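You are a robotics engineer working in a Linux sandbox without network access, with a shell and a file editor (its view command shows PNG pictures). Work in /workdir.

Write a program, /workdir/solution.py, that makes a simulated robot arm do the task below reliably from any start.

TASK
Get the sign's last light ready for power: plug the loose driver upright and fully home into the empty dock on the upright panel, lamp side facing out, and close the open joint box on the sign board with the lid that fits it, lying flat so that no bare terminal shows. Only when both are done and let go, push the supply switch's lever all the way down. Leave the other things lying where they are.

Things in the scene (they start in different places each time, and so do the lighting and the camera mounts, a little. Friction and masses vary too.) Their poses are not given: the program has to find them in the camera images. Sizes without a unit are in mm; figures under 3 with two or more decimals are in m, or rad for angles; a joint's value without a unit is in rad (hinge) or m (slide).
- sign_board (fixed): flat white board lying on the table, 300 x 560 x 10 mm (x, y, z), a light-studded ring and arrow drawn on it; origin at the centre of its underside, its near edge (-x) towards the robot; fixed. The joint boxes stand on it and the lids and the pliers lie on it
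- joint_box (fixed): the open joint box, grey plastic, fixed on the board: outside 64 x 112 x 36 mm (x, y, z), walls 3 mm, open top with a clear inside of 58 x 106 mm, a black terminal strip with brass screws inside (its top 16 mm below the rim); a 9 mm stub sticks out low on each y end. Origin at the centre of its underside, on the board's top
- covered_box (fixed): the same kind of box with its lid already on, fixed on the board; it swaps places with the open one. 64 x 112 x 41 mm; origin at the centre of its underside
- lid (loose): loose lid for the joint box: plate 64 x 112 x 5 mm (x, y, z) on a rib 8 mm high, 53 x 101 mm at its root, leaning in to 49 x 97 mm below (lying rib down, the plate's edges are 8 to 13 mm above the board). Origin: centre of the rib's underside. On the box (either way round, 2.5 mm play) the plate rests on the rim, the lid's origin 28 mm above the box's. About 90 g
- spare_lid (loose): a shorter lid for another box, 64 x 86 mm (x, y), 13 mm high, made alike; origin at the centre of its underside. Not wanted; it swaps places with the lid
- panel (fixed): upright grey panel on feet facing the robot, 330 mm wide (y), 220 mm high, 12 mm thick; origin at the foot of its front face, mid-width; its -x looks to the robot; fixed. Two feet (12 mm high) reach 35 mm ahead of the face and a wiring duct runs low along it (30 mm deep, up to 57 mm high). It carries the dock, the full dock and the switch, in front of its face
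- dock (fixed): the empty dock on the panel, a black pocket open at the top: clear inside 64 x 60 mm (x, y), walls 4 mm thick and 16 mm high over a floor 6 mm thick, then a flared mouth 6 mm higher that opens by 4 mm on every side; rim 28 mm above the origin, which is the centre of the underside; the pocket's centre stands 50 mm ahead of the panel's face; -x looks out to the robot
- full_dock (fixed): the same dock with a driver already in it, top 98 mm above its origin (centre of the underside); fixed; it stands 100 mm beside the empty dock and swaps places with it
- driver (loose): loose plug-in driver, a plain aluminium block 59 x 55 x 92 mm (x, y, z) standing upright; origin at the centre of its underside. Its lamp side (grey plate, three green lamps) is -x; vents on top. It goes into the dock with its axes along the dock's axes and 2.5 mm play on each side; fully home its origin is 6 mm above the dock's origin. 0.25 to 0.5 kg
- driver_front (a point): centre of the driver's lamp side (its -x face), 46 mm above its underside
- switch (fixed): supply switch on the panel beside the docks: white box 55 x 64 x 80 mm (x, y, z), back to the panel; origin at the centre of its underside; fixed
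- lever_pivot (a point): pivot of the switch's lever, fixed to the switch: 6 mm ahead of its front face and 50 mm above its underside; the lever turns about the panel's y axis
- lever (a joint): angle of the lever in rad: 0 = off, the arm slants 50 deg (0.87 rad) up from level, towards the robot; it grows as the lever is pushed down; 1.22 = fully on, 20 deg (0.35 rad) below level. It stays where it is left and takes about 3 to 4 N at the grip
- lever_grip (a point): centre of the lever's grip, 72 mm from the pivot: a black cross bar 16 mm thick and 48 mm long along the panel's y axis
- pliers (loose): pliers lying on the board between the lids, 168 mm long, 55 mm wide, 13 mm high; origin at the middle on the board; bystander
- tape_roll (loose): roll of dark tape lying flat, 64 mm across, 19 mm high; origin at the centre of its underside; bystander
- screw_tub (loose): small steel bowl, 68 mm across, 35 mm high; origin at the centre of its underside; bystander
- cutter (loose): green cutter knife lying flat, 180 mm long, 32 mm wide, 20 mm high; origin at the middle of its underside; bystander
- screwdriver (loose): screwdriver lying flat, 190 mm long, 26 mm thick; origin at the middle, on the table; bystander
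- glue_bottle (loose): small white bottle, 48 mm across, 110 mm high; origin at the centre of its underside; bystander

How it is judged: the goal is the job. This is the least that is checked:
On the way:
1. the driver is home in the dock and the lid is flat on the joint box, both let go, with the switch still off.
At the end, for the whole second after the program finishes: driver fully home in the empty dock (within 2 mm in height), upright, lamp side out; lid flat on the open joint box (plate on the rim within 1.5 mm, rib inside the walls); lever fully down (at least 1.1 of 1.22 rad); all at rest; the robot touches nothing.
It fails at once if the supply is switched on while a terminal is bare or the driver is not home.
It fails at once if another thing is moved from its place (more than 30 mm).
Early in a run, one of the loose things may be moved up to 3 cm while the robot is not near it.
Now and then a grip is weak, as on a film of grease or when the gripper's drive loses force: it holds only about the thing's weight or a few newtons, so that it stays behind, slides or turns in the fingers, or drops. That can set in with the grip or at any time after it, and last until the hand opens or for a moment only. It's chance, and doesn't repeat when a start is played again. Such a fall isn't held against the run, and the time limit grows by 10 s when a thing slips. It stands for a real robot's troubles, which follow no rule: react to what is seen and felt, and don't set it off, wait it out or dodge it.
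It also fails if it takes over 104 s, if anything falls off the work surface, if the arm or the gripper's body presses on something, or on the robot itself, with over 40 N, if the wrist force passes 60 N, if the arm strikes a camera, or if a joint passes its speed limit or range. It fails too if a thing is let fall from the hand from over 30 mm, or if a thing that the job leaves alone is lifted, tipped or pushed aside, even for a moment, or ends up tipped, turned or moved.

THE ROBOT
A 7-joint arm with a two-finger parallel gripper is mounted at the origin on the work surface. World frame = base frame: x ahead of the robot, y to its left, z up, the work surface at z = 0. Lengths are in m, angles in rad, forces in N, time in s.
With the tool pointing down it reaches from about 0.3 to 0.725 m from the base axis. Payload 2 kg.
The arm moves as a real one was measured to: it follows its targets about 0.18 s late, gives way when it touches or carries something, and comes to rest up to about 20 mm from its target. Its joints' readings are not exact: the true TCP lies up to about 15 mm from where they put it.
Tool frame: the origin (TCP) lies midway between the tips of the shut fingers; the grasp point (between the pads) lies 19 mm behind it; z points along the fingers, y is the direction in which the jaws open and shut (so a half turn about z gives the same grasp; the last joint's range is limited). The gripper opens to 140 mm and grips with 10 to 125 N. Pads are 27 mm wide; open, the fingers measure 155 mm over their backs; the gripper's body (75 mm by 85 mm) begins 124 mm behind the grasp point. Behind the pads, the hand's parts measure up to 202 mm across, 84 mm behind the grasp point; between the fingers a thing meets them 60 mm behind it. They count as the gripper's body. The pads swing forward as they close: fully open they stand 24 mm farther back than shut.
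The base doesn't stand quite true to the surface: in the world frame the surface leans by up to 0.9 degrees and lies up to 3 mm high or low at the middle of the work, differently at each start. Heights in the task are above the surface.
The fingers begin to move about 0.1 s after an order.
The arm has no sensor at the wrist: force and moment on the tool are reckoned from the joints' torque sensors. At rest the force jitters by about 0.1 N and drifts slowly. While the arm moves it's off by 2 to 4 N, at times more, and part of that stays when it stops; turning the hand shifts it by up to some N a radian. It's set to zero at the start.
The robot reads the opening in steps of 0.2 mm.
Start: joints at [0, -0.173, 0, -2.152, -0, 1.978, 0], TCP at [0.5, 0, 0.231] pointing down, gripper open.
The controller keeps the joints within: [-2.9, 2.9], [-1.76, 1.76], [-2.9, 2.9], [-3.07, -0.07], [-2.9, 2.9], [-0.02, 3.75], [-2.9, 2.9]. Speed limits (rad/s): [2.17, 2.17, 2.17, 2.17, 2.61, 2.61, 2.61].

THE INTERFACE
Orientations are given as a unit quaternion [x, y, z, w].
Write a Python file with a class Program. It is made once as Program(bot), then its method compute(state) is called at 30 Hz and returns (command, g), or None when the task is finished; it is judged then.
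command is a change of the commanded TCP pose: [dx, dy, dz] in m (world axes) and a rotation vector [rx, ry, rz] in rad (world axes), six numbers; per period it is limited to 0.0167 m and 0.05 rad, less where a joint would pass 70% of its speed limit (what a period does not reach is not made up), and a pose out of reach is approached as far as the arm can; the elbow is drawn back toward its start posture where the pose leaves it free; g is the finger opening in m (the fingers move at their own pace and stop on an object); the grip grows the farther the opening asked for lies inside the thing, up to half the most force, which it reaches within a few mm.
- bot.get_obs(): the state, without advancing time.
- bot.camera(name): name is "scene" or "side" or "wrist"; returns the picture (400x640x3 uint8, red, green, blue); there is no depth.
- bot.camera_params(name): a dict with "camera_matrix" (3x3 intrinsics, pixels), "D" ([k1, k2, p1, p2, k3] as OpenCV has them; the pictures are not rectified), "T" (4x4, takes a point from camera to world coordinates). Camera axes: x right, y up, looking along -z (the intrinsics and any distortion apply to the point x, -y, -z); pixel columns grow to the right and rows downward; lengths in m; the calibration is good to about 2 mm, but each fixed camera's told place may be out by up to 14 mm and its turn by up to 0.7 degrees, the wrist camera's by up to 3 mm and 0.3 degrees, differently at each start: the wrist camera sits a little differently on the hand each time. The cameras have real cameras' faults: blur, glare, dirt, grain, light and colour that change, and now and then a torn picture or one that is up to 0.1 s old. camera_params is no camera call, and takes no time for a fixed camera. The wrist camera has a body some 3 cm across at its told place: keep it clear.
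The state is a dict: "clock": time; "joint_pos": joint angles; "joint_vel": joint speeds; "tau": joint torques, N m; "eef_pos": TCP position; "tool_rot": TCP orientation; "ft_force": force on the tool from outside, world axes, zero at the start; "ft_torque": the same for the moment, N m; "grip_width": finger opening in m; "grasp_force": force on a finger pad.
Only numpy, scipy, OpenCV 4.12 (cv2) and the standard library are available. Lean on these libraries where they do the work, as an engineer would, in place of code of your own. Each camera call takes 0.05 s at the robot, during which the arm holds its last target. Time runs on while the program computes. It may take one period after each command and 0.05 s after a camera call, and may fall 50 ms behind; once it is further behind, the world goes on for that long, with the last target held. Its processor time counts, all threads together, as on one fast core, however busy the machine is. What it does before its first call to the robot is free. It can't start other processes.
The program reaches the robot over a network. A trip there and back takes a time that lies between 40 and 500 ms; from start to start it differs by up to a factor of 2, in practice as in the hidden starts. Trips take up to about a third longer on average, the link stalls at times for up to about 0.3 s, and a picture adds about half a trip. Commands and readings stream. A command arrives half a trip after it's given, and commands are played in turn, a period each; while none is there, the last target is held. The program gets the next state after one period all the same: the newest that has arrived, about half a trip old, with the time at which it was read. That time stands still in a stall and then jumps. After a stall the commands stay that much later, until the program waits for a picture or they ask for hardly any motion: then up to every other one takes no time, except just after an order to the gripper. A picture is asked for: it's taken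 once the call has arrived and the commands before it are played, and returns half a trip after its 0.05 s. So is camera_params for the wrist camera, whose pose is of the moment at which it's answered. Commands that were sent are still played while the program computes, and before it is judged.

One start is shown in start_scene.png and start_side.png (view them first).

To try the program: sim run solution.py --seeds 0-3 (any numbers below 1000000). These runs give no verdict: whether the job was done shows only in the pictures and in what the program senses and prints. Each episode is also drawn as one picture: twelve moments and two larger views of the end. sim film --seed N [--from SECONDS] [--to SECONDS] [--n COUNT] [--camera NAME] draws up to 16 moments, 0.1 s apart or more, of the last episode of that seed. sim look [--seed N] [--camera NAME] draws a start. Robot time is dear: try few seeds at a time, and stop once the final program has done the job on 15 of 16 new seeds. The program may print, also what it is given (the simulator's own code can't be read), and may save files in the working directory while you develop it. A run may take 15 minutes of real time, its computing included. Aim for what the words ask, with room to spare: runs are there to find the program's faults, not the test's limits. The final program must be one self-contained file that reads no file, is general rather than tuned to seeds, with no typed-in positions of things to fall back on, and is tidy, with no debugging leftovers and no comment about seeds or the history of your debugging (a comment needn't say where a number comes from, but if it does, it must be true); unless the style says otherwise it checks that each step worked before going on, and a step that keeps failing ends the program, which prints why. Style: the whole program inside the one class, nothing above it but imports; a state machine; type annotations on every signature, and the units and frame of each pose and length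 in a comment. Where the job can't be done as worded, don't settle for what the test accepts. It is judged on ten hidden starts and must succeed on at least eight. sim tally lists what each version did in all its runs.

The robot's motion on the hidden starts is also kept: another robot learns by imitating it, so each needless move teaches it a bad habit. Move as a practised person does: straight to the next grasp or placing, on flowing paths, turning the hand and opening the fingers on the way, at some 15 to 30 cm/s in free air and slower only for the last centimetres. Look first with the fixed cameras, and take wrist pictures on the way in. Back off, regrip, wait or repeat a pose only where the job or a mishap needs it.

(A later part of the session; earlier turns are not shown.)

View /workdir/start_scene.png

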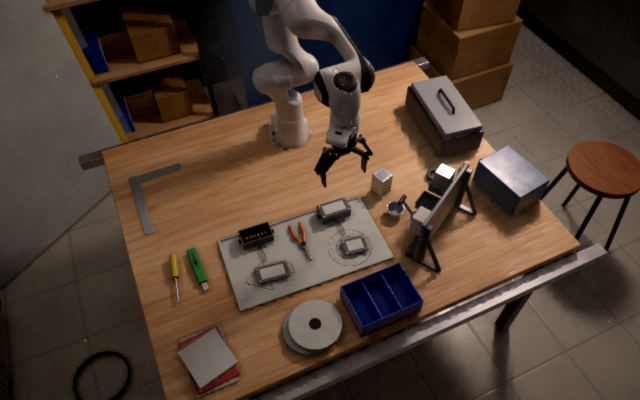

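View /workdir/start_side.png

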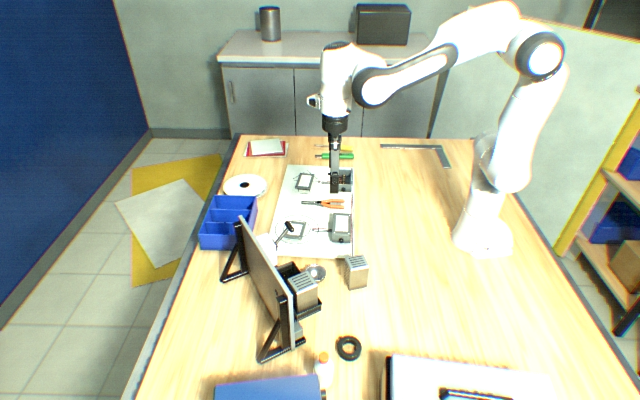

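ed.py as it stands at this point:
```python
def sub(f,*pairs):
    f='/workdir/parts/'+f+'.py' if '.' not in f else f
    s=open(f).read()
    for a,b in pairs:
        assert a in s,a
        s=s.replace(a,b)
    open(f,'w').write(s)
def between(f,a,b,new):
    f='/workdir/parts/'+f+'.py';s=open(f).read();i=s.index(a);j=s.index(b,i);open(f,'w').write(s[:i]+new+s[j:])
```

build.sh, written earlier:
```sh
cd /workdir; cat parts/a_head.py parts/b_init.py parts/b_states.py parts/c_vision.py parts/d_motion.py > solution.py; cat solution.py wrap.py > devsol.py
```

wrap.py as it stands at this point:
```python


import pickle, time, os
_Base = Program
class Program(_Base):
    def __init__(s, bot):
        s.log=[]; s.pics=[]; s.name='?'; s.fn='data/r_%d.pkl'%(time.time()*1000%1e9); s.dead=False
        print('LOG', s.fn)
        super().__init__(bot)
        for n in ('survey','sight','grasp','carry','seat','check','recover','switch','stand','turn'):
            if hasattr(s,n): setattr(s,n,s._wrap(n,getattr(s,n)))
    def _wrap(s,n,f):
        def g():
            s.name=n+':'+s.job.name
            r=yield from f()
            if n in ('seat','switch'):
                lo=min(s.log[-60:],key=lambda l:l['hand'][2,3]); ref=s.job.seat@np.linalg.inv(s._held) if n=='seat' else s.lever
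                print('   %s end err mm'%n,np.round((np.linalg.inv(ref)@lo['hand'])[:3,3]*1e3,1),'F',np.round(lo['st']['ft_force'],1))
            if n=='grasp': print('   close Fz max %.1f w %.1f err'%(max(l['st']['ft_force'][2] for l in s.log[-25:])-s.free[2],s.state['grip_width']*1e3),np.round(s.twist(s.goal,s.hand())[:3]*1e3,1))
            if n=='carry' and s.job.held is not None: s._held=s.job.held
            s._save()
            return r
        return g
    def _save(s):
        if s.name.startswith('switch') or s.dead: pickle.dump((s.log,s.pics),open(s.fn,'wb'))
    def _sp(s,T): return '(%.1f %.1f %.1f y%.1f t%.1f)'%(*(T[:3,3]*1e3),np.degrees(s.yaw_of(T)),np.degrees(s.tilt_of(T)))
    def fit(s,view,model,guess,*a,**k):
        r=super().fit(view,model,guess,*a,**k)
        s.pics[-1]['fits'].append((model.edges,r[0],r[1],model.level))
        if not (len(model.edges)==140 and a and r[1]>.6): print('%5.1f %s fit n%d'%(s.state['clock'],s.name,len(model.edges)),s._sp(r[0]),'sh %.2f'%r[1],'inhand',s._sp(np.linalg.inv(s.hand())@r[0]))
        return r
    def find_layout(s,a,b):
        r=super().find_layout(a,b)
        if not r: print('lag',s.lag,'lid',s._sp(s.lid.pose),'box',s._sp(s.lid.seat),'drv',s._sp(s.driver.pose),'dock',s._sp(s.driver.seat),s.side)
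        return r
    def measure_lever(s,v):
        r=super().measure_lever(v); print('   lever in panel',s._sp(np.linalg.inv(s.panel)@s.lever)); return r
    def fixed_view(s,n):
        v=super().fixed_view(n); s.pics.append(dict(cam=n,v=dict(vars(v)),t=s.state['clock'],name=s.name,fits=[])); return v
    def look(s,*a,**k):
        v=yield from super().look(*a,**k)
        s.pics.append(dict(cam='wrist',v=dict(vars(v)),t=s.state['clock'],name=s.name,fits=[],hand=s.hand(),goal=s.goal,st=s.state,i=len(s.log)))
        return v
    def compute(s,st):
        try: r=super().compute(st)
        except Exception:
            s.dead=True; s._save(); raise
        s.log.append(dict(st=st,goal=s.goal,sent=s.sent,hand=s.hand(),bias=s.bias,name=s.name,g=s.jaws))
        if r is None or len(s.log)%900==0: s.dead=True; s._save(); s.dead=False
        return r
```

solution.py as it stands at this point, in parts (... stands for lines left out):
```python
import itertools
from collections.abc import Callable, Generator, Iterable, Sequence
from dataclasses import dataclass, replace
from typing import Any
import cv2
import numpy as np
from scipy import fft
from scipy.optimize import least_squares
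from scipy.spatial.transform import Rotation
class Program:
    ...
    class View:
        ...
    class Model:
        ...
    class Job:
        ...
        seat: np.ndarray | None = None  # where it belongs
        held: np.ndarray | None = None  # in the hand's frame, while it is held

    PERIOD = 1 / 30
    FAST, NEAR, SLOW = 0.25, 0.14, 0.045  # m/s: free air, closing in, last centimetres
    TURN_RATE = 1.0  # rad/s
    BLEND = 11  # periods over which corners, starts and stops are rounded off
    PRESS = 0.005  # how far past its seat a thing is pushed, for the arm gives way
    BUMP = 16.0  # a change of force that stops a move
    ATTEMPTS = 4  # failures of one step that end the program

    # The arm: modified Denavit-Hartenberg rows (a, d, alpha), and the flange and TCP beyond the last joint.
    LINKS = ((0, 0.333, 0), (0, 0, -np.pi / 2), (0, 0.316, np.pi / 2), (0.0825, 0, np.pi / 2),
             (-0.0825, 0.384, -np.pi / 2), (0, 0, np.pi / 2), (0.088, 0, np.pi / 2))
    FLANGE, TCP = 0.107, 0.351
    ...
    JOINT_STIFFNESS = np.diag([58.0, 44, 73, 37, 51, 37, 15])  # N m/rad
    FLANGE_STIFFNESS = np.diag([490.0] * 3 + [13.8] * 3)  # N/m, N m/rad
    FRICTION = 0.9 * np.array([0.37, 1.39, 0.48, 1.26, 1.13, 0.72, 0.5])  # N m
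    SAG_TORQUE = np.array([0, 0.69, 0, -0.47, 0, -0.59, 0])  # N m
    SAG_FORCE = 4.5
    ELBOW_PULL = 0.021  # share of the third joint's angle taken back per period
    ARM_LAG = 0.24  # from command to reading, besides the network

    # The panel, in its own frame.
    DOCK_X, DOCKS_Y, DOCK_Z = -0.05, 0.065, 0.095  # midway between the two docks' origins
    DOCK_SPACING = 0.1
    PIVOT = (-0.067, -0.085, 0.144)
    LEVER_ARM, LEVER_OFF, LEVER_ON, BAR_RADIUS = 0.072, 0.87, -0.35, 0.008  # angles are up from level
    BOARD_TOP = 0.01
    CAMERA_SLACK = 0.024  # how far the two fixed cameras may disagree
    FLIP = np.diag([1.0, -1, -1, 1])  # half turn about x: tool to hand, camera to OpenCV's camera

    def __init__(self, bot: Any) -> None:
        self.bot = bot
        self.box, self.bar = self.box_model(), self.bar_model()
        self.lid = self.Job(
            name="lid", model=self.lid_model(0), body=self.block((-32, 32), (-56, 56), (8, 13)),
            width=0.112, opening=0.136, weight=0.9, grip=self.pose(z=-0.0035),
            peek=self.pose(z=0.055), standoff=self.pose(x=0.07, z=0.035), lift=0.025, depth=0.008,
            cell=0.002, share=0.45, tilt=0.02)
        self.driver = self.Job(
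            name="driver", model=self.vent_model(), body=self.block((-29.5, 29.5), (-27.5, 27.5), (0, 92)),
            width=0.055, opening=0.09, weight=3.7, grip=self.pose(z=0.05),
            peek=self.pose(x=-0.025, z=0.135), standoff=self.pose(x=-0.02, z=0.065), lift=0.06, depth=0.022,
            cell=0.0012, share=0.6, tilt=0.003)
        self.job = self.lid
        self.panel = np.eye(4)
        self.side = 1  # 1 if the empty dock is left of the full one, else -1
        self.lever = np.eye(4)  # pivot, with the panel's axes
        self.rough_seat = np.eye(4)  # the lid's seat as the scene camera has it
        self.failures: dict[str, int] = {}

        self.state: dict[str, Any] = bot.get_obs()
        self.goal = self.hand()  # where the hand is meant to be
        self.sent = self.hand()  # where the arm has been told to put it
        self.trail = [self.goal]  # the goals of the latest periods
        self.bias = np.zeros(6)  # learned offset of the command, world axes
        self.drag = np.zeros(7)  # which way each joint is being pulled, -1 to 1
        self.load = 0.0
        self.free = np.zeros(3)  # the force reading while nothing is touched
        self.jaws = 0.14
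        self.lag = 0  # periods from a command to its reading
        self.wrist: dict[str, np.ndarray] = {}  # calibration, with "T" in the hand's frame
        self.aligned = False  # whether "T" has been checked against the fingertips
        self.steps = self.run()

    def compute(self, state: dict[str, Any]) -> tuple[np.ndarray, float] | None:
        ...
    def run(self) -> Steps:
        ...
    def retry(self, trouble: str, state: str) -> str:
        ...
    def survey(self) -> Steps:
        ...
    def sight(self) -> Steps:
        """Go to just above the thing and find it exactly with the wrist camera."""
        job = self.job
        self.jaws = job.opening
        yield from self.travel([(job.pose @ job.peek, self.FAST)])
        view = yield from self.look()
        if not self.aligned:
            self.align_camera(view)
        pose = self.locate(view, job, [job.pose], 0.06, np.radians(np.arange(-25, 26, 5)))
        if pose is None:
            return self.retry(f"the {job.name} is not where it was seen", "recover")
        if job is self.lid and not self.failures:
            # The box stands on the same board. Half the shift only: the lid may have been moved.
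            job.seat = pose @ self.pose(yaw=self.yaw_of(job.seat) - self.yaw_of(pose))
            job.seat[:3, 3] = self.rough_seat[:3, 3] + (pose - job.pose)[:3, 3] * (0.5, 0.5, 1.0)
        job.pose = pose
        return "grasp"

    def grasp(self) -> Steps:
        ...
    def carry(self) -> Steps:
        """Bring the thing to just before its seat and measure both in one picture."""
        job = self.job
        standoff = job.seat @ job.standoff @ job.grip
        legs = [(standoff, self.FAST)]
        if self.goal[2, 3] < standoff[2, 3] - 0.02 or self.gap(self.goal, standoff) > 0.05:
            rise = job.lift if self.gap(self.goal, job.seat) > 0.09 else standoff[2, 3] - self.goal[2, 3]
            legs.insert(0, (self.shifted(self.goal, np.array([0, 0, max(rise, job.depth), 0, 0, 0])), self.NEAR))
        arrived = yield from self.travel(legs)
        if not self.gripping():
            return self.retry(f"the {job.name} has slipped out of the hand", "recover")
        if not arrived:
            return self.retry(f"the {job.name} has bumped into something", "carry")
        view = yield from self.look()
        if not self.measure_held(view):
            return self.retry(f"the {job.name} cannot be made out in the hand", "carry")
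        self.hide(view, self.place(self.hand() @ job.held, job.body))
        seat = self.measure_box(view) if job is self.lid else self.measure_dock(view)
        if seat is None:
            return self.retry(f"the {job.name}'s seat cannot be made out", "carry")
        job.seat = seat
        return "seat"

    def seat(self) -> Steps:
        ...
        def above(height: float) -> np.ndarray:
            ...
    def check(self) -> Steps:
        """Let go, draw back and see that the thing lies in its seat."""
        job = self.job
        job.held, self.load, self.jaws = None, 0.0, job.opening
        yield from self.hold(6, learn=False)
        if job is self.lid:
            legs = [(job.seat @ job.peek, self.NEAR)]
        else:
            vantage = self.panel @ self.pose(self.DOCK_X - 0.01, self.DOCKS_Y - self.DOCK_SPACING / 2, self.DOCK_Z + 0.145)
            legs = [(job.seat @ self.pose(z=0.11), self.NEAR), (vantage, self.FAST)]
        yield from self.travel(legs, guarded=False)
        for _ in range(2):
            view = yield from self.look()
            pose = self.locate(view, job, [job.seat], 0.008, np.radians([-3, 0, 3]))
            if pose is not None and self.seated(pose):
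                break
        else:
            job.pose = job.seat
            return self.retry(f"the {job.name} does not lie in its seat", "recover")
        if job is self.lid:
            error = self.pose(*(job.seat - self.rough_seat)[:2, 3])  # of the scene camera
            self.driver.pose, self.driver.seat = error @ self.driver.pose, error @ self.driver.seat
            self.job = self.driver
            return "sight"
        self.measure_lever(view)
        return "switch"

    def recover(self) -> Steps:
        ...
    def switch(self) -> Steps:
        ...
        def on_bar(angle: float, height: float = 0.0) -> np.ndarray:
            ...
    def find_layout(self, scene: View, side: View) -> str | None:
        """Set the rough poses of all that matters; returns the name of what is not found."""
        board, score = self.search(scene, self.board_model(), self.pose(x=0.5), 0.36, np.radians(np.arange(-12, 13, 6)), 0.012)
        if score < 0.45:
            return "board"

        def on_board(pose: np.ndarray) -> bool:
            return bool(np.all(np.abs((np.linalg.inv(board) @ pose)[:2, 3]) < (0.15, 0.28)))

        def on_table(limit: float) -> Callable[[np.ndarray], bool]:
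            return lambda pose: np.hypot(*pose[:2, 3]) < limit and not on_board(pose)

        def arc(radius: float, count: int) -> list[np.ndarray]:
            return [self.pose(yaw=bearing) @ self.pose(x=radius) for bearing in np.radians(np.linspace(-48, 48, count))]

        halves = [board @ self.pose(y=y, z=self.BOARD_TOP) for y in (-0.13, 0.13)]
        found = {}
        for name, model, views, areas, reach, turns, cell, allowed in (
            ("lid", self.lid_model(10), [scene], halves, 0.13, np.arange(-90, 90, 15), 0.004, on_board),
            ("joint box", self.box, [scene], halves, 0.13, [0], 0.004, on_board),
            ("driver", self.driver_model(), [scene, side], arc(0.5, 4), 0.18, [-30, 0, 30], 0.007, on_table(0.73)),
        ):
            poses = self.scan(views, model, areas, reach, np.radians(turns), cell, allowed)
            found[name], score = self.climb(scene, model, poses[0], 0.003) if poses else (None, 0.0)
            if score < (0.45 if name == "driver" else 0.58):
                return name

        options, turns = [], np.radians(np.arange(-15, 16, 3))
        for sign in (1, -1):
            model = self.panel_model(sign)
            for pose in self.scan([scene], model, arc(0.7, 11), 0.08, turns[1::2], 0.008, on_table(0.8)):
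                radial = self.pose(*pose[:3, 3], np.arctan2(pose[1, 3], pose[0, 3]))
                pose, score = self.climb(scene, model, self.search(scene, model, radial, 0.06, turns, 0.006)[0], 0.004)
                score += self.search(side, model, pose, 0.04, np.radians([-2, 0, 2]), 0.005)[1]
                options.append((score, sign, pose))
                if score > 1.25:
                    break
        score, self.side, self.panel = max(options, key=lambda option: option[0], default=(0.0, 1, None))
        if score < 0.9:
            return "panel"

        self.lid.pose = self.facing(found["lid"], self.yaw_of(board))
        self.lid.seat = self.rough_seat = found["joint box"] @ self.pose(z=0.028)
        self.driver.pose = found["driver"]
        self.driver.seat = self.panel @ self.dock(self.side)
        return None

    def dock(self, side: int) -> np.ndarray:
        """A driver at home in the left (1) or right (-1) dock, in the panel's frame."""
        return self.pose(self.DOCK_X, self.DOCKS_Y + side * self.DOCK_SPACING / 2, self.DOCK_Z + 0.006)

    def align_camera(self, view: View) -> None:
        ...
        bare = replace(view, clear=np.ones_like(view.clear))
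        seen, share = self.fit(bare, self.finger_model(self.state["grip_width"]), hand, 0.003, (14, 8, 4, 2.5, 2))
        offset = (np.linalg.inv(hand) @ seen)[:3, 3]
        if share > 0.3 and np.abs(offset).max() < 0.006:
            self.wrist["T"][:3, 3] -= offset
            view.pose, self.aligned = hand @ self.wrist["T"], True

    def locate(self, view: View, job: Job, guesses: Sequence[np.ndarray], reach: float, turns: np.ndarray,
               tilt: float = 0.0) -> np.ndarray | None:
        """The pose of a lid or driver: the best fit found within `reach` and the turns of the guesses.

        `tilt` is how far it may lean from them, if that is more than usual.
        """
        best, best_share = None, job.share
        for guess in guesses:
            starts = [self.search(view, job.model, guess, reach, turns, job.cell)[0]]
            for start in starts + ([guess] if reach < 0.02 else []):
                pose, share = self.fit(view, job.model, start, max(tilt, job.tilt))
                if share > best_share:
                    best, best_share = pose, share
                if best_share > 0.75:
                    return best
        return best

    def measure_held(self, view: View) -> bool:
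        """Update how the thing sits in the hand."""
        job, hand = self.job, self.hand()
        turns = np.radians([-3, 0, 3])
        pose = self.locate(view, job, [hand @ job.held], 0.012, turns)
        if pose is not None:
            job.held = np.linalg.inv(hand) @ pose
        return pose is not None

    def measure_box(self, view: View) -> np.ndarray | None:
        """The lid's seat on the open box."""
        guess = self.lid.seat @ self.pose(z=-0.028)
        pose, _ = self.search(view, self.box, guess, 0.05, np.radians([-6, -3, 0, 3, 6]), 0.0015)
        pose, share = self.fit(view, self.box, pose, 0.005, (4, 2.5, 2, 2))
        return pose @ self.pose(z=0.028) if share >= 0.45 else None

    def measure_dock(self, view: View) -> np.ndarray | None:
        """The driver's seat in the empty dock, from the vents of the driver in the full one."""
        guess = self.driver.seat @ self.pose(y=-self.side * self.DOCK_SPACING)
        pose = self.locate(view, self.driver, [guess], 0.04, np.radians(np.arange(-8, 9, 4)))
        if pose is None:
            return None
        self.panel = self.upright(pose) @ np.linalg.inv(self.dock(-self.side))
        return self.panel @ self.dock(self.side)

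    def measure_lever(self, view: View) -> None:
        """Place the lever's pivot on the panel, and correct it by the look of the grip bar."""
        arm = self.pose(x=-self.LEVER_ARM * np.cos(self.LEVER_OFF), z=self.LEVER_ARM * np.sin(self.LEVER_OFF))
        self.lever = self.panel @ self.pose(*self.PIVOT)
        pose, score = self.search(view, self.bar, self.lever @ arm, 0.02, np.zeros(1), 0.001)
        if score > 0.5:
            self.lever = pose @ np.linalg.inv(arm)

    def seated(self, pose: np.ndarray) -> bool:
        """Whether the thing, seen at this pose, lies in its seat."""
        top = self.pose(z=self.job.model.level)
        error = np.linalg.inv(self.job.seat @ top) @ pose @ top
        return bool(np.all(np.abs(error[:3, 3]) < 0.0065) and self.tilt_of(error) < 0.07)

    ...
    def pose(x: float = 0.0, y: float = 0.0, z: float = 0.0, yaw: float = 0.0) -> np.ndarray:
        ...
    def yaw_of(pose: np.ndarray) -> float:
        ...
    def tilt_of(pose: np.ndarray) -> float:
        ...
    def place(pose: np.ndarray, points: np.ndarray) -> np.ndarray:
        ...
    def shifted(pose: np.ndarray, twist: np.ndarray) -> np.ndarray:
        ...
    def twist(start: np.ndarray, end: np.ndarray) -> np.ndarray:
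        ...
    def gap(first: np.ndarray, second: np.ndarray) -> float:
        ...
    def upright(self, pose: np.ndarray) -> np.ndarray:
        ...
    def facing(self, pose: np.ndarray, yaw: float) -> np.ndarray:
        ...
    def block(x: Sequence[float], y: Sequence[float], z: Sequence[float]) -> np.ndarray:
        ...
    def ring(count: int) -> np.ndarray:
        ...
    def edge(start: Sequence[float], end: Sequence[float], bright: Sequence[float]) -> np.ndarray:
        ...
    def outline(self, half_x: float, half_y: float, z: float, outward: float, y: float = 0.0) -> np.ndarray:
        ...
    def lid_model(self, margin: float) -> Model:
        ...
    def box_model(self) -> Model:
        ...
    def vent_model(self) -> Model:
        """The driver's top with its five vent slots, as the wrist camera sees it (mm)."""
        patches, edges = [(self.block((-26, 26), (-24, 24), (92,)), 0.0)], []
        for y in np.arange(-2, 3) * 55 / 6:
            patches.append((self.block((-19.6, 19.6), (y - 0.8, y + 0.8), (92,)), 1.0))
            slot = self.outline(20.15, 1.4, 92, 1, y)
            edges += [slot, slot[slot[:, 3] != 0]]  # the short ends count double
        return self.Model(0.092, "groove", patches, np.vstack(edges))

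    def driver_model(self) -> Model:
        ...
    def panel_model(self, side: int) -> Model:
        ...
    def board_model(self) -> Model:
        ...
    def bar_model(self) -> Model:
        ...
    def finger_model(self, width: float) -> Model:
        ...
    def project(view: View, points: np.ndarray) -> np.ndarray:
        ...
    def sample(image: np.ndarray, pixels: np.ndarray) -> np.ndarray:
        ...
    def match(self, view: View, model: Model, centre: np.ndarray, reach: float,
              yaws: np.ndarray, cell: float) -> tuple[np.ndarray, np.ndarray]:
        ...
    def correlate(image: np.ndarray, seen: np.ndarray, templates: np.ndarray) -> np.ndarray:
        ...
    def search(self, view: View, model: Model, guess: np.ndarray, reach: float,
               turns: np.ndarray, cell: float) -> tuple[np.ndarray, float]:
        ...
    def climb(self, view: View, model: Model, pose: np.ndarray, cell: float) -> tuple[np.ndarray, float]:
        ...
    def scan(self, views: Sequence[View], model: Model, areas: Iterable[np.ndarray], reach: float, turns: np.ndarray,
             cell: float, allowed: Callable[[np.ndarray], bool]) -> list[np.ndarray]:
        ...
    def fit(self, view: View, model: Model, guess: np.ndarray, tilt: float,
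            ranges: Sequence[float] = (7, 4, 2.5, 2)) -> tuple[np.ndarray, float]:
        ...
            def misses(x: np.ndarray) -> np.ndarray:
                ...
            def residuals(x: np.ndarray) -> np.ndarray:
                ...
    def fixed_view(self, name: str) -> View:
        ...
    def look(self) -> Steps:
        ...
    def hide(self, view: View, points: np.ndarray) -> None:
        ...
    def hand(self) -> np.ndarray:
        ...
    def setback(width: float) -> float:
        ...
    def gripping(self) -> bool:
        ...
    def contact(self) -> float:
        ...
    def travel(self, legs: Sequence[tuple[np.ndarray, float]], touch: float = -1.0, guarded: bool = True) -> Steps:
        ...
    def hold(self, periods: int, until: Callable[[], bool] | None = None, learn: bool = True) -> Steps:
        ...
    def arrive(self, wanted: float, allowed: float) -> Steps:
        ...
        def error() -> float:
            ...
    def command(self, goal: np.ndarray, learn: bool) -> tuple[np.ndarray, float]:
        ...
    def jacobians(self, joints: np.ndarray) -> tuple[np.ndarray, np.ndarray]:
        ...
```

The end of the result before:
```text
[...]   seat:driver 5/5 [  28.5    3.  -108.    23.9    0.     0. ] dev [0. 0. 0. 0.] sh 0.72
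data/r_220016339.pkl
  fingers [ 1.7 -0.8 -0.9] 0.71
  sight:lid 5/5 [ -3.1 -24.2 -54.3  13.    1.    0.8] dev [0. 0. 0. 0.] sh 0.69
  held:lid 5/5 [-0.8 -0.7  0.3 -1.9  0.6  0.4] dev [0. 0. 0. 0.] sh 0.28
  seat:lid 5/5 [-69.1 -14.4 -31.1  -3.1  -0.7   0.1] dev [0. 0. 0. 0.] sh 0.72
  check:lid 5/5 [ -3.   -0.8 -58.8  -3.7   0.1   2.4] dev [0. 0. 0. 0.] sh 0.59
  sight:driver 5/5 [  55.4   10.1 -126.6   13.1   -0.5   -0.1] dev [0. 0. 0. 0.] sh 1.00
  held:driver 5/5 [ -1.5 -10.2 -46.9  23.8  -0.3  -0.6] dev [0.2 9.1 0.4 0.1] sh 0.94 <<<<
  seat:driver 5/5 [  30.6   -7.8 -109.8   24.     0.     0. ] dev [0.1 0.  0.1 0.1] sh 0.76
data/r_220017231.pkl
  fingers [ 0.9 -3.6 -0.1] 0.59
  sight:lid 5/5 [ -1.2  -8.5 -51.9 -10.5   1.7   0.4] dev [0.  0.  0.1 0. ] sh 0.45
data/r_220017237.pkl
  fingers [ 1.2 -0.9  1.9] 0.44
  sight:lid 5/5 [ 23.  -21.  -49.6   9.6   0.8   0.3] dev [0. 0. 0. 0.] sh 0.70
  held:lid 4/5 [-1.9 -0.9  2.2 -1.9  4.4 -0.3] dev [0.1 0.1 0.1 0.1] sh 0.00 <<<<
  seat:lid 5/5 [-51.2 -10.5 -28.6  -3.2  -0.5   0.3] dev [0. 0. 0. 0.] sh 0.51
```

```bash
cd /workdir; python3 - <<'E'
from ed import *
between('b_states',"    def locate(","    def measure_box(",'''    def locate(self, view: View, job: Job, guesses: Sequence[np.ndarray], reach: float,
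               turns: np.ndarray) -> np.ndarray | None:
        """The pose of a lid or driver: the best fit found within `reach` and the turns of the guesses."""
        best, best_share = None, job.share
        for guess in guesses:
            for start in ([guess] if reach < 0.02 else []) + [self.search(view, job.model, guess, reach, turns, job.cell)[0]]:
                pose, share = self.fit(view, job.model, start, job.tilt)
                if job is self.driver and (slots := self.miscounted_slots(view, pose)):
                    pose, share = self.fit(view, job.model, pose @ self.pose(y=slots * self.VENT_PITCH), job.tilt)
                if share > best_share:
                    best, best_share = pose, share
                if best_share > job.share + 0.2:
                    return best
        return best

    def miscounted_slots(self, view: View, pose: np.ndarray) -> int:
        """By how many slots a fitted driver is off along its y, for one slot looks like the next."""
        grey = np.where(view.clear > 0.5, view.rgb.mean(axis=2, dtype=np.float32) + 10, np.float32(np.nan))
        spots = np.array([(-16, 0, 92), (-16, -4.6, 92), (-16, 4.6, 92), (-23.5, 0, 92)]) / 1000  # in, beside and before a slot
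        points = spots + np.outer(np.arange(-4, 5), (0, self.VENT_PITCH, 0))[:, None]
        shades = self.sample(grey, self.project(view, self.place(pose, points))) + 1e-3
        evidence = np.nan_to_num(np.clip(shades[:, 1:].min(axis=1) / shades[:, 0] - 1.08, -0.08, 0.15))
        windows = np.convolve(evidence, np.ones(5), "valid")
        return int(windows.argmax()) - 2 if windows.max() > windows[2] + 0.05 else 0

    def lamp_green(self, view: View, pose: np.ndarray) -> float:
        """How much greener than the rest of that face the driver's -x face is where its lamps belong."""
        y, z = np.meshgrid(np.arange(-20, 21), np.arange(40, 90))
        face = self.place(pose, np.dstack([np.full(y.shape, -30.5), y, z]) / 1000)
        red, green, blue = np.moveaxis(np.log(self.sample(view.rgb, self.project(view, face)) + 15.0), 2, 0)
        greenness = cv2.blur(green - (red + blue) / 2, (5, 5))
        return float(greenness.max() - np.median(greenness))

    def measure_held(self, view: View) -> bool:
        """Update how the thing sits in the hand; it may have slid along the pads or turned between them."""
        job, hand = self.job, self.hand()
        pads = self.pose(z=self.setback(job.width))
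        moves = [(0, 0), (0.012, 0), (0, 0.2), (0, -0.2), (0.024, 0), (0, 0.4), (0, -0.4)]
        guesses = [hand @ self.shifted(pads, np.array([0, 0, -slid, 0, turned, 0])) @ np.linalg.inv(pads) @ job.held
                   for slid, turned in moves]
        pose = self.locate(view, job, guesses, 0.015, np.zeros(1))
        if pose is None or abs((np.linalg.inv(hand) @ pose)[1, 3]) > 0.005:
            return False
        job.held = np.linalg.inv(hand) @ pose
        return True

''')
sub('c_vision',("np.arange(-2, 3) * 55 / 6","np.arange(-2, 3) * 1000 * self.VENT_PITCH"))
sub('b_init',("    BOARD_TOP = 0.01\n","    BOARD_TOP = 0.01\n    VENT_PITCH = 0.055 / 6\n"),("PRESS = 0.005","PRESS = 0.006"),("standoff=self.pose(x=-0.02, z=0.065), lift=0.06","standoff=self.pose(x=-0.014, z=0.07), lift=0.05"),("x=-0.025, z=0.135","x=-0.015, z=0.135"),
("        self.rough_seat = np.eye(4)  # the lid's seat as the scene camera has it\n","        self.rough: dict[str, np.ndarray] = {}  # poses as the scene camera has them\n"))
between('b_states',"        if job is self.lid and not self.failures:","        job.pose = pose\n        return \"grasp\"",'''        if job.name in self.rough:
            self.correct_seat(pose, self.rough.pop(job.name))
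''')
between('b_states',"            error = self.pose(*(job.seat","            self.job = self.driver",'''            self.rough["driver"] = self.search(self.fixed_view("scene"), self.driver_model(), self.rough["driver"], 0.04,
                                               np.radians(np.arange(-12, 13, 4)), 0.003)[0]  # it may have been moved
            self.driver.pose = self.pose(*(job.seat - self.rough["box"])[:2, 3]) @ self.rough["driver"]
''')
between('b_states',"        self.lid.pose = self.facing","        return None\n\n    def dock",'''        self.lid.pose = self.facing(found["lid"], self.yaw_of(board))
        self.lid.seat = found["box"] @ self.pose(z=0.028)
        self.driver.seat = self.panel @ self.dock(self.side)
        self.rough = found
''')
sub('b_states',('("joint box", self.box','("box", self.box'),
("    def dock(",'''    def correct_seat(self, exact: np.ndarray, rough: np.ndarray) -> None:
        """Take the scene camera's error at the loose thing out of the rough pose of its seat."""
        job, error = self.job, (exact - rough)[:3, 3]
        place = job.seat[:3, 3] + error
        if job is self.lid:  # the box leans with the board; half the shift only, for the lid may have been moved
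            job.seat = exact @ self.pose(yaw=self.yaw_of(job.seat) - self.yaw_of(exact))
            place -= error * (0.5, 0.5, 0)
        job.seat[:3, 3] = place

    def dock('''),
("self.locate(view, job, [job.pose], 0.06, np.radians(np.arange(-25, 26, 5)))","self.locate(view, job, [job.pose], 0.07, np.radians(np.arange(-30, 31, 5)))"),
('''        return bool(np.all(np.abs(error[:3, 3]) < 0.0065) and self.tilt_of(error) < 0.07)''','''        bounds = (0.0045, 0.0045, 0.006) if self.job is self.lid else (0.007, 0.007, 0.01)
        return bool(np.all(np.abs(error[:3, 3]) < bounds) and self.tilt_of(error) < 0.1)'''))
between('b_states',"        legs = [(standoff, self.FAST)]","        arrived = yield","""        if self.gap(self.goal, job.seat) < 0.09:  # another go
            legs = [(self.pose(z=standoff[2, 3] - self.goal[2, 3]) @ self.goal, self.NEAR)]
        else:
            legs = [(self.pose(z=job.lift) @ self.goal, self.NEAR)]
            if job is self.driver:  # come in from the front, clear of the docks
                legs.append((standoff @ self.pose(x=-0.06, z=-0.02), self.FAST))
        legs.append((standoff, self.FAST))
""")
sub('wrap.py',("            if n=='carry' and","""            if n=='seat':
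                e=[np.linalg.inv(ref)@l['hand'] for l in s.log[-90:]]; e=[x for x in e if x[2,3]<s.job.depth+.002]
                if e: print('   entry err',np.round(e[0][:3,3]*1e3,1),np.round(np.degrees(s.twist(np.eye(4),e[0])[3:]),1))
            if n=='carry' and"""),("        if not (len(model.edges)==140 and a and r[1]>.6): print","        if len(model.edges)==160: s._l=s.lamp_green(view,r[0])\n        print"),("@r[0]))\n","@r[0]),'lamp %.2f'%s._l if len(model.edges)==160 else '')\n"))
E
sh build.sh; OMP_NUM_THREADS=1 python3 reg2.py | grep -E "<<<|NONE"; sim run devsol.py --seeds 0-3
```

```text
  held:driver 5/5 [ -1.   -1.5 -48.4  25.5  -0.4  -0.5] dev [0.2 9.1 0.9 0.1] sh 0.26 <<<<
  held:lid 4/5 [-1.9 -0.9  2.2 -1.9  4.4 -0.3] dev [0.1 0.1 0.1 0.1] sh 0.00 <<<<
seed 0: stopped at 0.56 s: the program stopped with an error, or used up its computing time (0.56 s)
  peaks (forces smoothed over 0.04 s; joint_speed as a share of its limit): {'wrist_N': 0.04, 'joint_speed': 0.0}
  printed:
    Traceback (most recent call last):
      File "/workdir/devsol.py", line 952, in compute
        try: r=super().compute(st)
               ~~~~~~~~~~~~~~~^^^^
      File "/workdir/devsol.py", line 138, in compute
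        return next(self.steps, None)
      File "/workdir/devsol.py", line 147, in run
        name = yield from states[name]()
               ^^^^^^^^^^^^^^^^^^^^^^^^^
      File "/workdir/devsol.py", line 918, in g
        r=yield from f()
          ^^^^^^^^^^^^^^
      File "/workdir/devsol.py", line 164, in survey
        missing = self.find_layout(scene, side)
      File "/workdir/devsol.py", line 941, in find_layout
        if not r: print('lag',s.lag,'lid',s._sp(s.lid.pose),'box',s._sp(s.lid.seat),'drv',s._sp(s.driver.pose),'dock',s._sp(s.driver.seat),s.side)
                                                                                          ~~~~~^^^^^^^^^^^^^^^
      File "/workdir/devsol.py", line 932, in _sp
        def _sp(s,T): return '(%.1f %.1f %.1f y%.1f t%.1f)'%(*(T[:3,3]*1e3),np.degrees(s.yaw_of(T)),np.degrees(s.tilt_of(T)))
                                                               ~^^^^^^
    TypeError: 'NoneType' object is not subscriptable
    LOG data/r_220355710.pkl
seed 1: ran (3.63 s)
  peaks (forces smoothed over 0.04 s; joint_speed as a share of its limit): {'wrist_N': 0.03, 'joint_speed': 0.0}
  printed:
    LOG data/r_220355759.pkl
    0.5 s: the fixed cameras do not show the box (1 of 4)
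    1.1 s: the fixed cameras do not show the box (2 of 4)
    1.7 s: the fixed cameras do not show the box (3 of 4)
    2.2 s: the fixed cameras do not show the box (4 of 4)
    Gave up.
seed 2: stopped at 0.43 s: the program stopped with an error, or used up its computing time (0.43 s)
  peaks (forces smoothed over 0.04 s; joint_speed as a share of its limit): {'wrist_N': 0.05, 'joint_speed': 0.0}
  printed:
    Traceback (most recent call last):
      File "/workdir/devsol.py", line 952, in compute
        try: r=super().compute(st)
               ~~~~~~~~~~~~~~~^^^^
      File "/workdir/devsol.py", line 138, in compute
        return next(self.steps, None)
      File "/workdir/devsol.py", line 147, in run
        name = yield from states[name]()
               ^^^^^^^^^^^^^^^^^^^^^^^^^
      File "/workdir/devsol.py", line 918, in g
        r=yield from f()
          ^^^^^^^^^^^^^^
      File "/workdir/devsol.py", line 164, in survey
        missing = self.find_layout(scene, side)
      File "/workdir/devsol.py", line 941, in find_layout
        if not r: print('lag',s.lag,'lid',s._sp(s.lid.pose),'box',s._sp(s.lid.seat),'drv',s._sp(s.driver.pose),'dock',s._sp(s.driver.seat),s.side)
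                                                                                          ~~~~~^^^^^^^^^^^^^^^
      File "/workdir/devsol.py", line 932, in _sp
        def _sp(s,T): return '(%.1f %.1f %.1f y%.1f t%.1f)'%(*(T[:3,3]*1e3),np.degrees(s.yaw_of(T)),np.degrees(s.tilt_of(T)))
                                                               ~^^^^^^
    TypeError: 'NoneType' object is not subscriptable
    LOG data/r_220355822.pkl
seed 3: stopped at 0.54 s: the program stopped with an error, or used up its computing time (0.54 s)
  peaks (forces smoothed over 0.04 s; joint_speed as a share of its limit): {'wrist_N': 0.05, 'joint_speed': 0.0}
  printed:
    Traceback (most recent call last):
      File "/workdir/devsol.py", line 952, in compute
        try: r=super().compute(st)
               ~~~~~~~~~~~~~~~^^^^
      File "/workdir/devsol.py", line 138, in compute
        return next(self.steps, None)
      File "/workdir/devsol.py", line 147, in run
        name = yield from states[name]()
               ^^^^^^^^^^^^^^^^^^^^^^^^^
      File "/workdir/devsol.py", line 918, in g
        r=yield from f()
          ^^^^^^^^^^^^^^
      File "/workdir/devsol.py", line 164, in survey
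        missing = self.find_layout(scene, side)
      File "/workdir/devsol.py", line 941, in find_layout
        if not r: print('lag',s.lag,'lid',s._sp(s.lid.pose),'box',s._sp(s.lid.seat),'drv',s._sp(s.driver.pose),'dock',s._sp(s.driver.seat),s.side)
                                                                                          ~~~~~^^^^^^^^^^^^^^^
      File "/workdir/devsol.py", line 932, in _sp
        def _sp(s,T): return '(%.1f %.1f %.1f y%.1f t%.1f)'%(*(T[:3,3]*1e3),np.degrees(s.yaw_of(T)),np.degrees(s.tilt_of(T)))
                                                               ~^^^^^^
    TypeError: 'NoneType' object is not subscriptable
    LOG data/r_220356227.pkl
seed 1 drawn, picture: /workdir/pics/film_17_1.png
4 run
```

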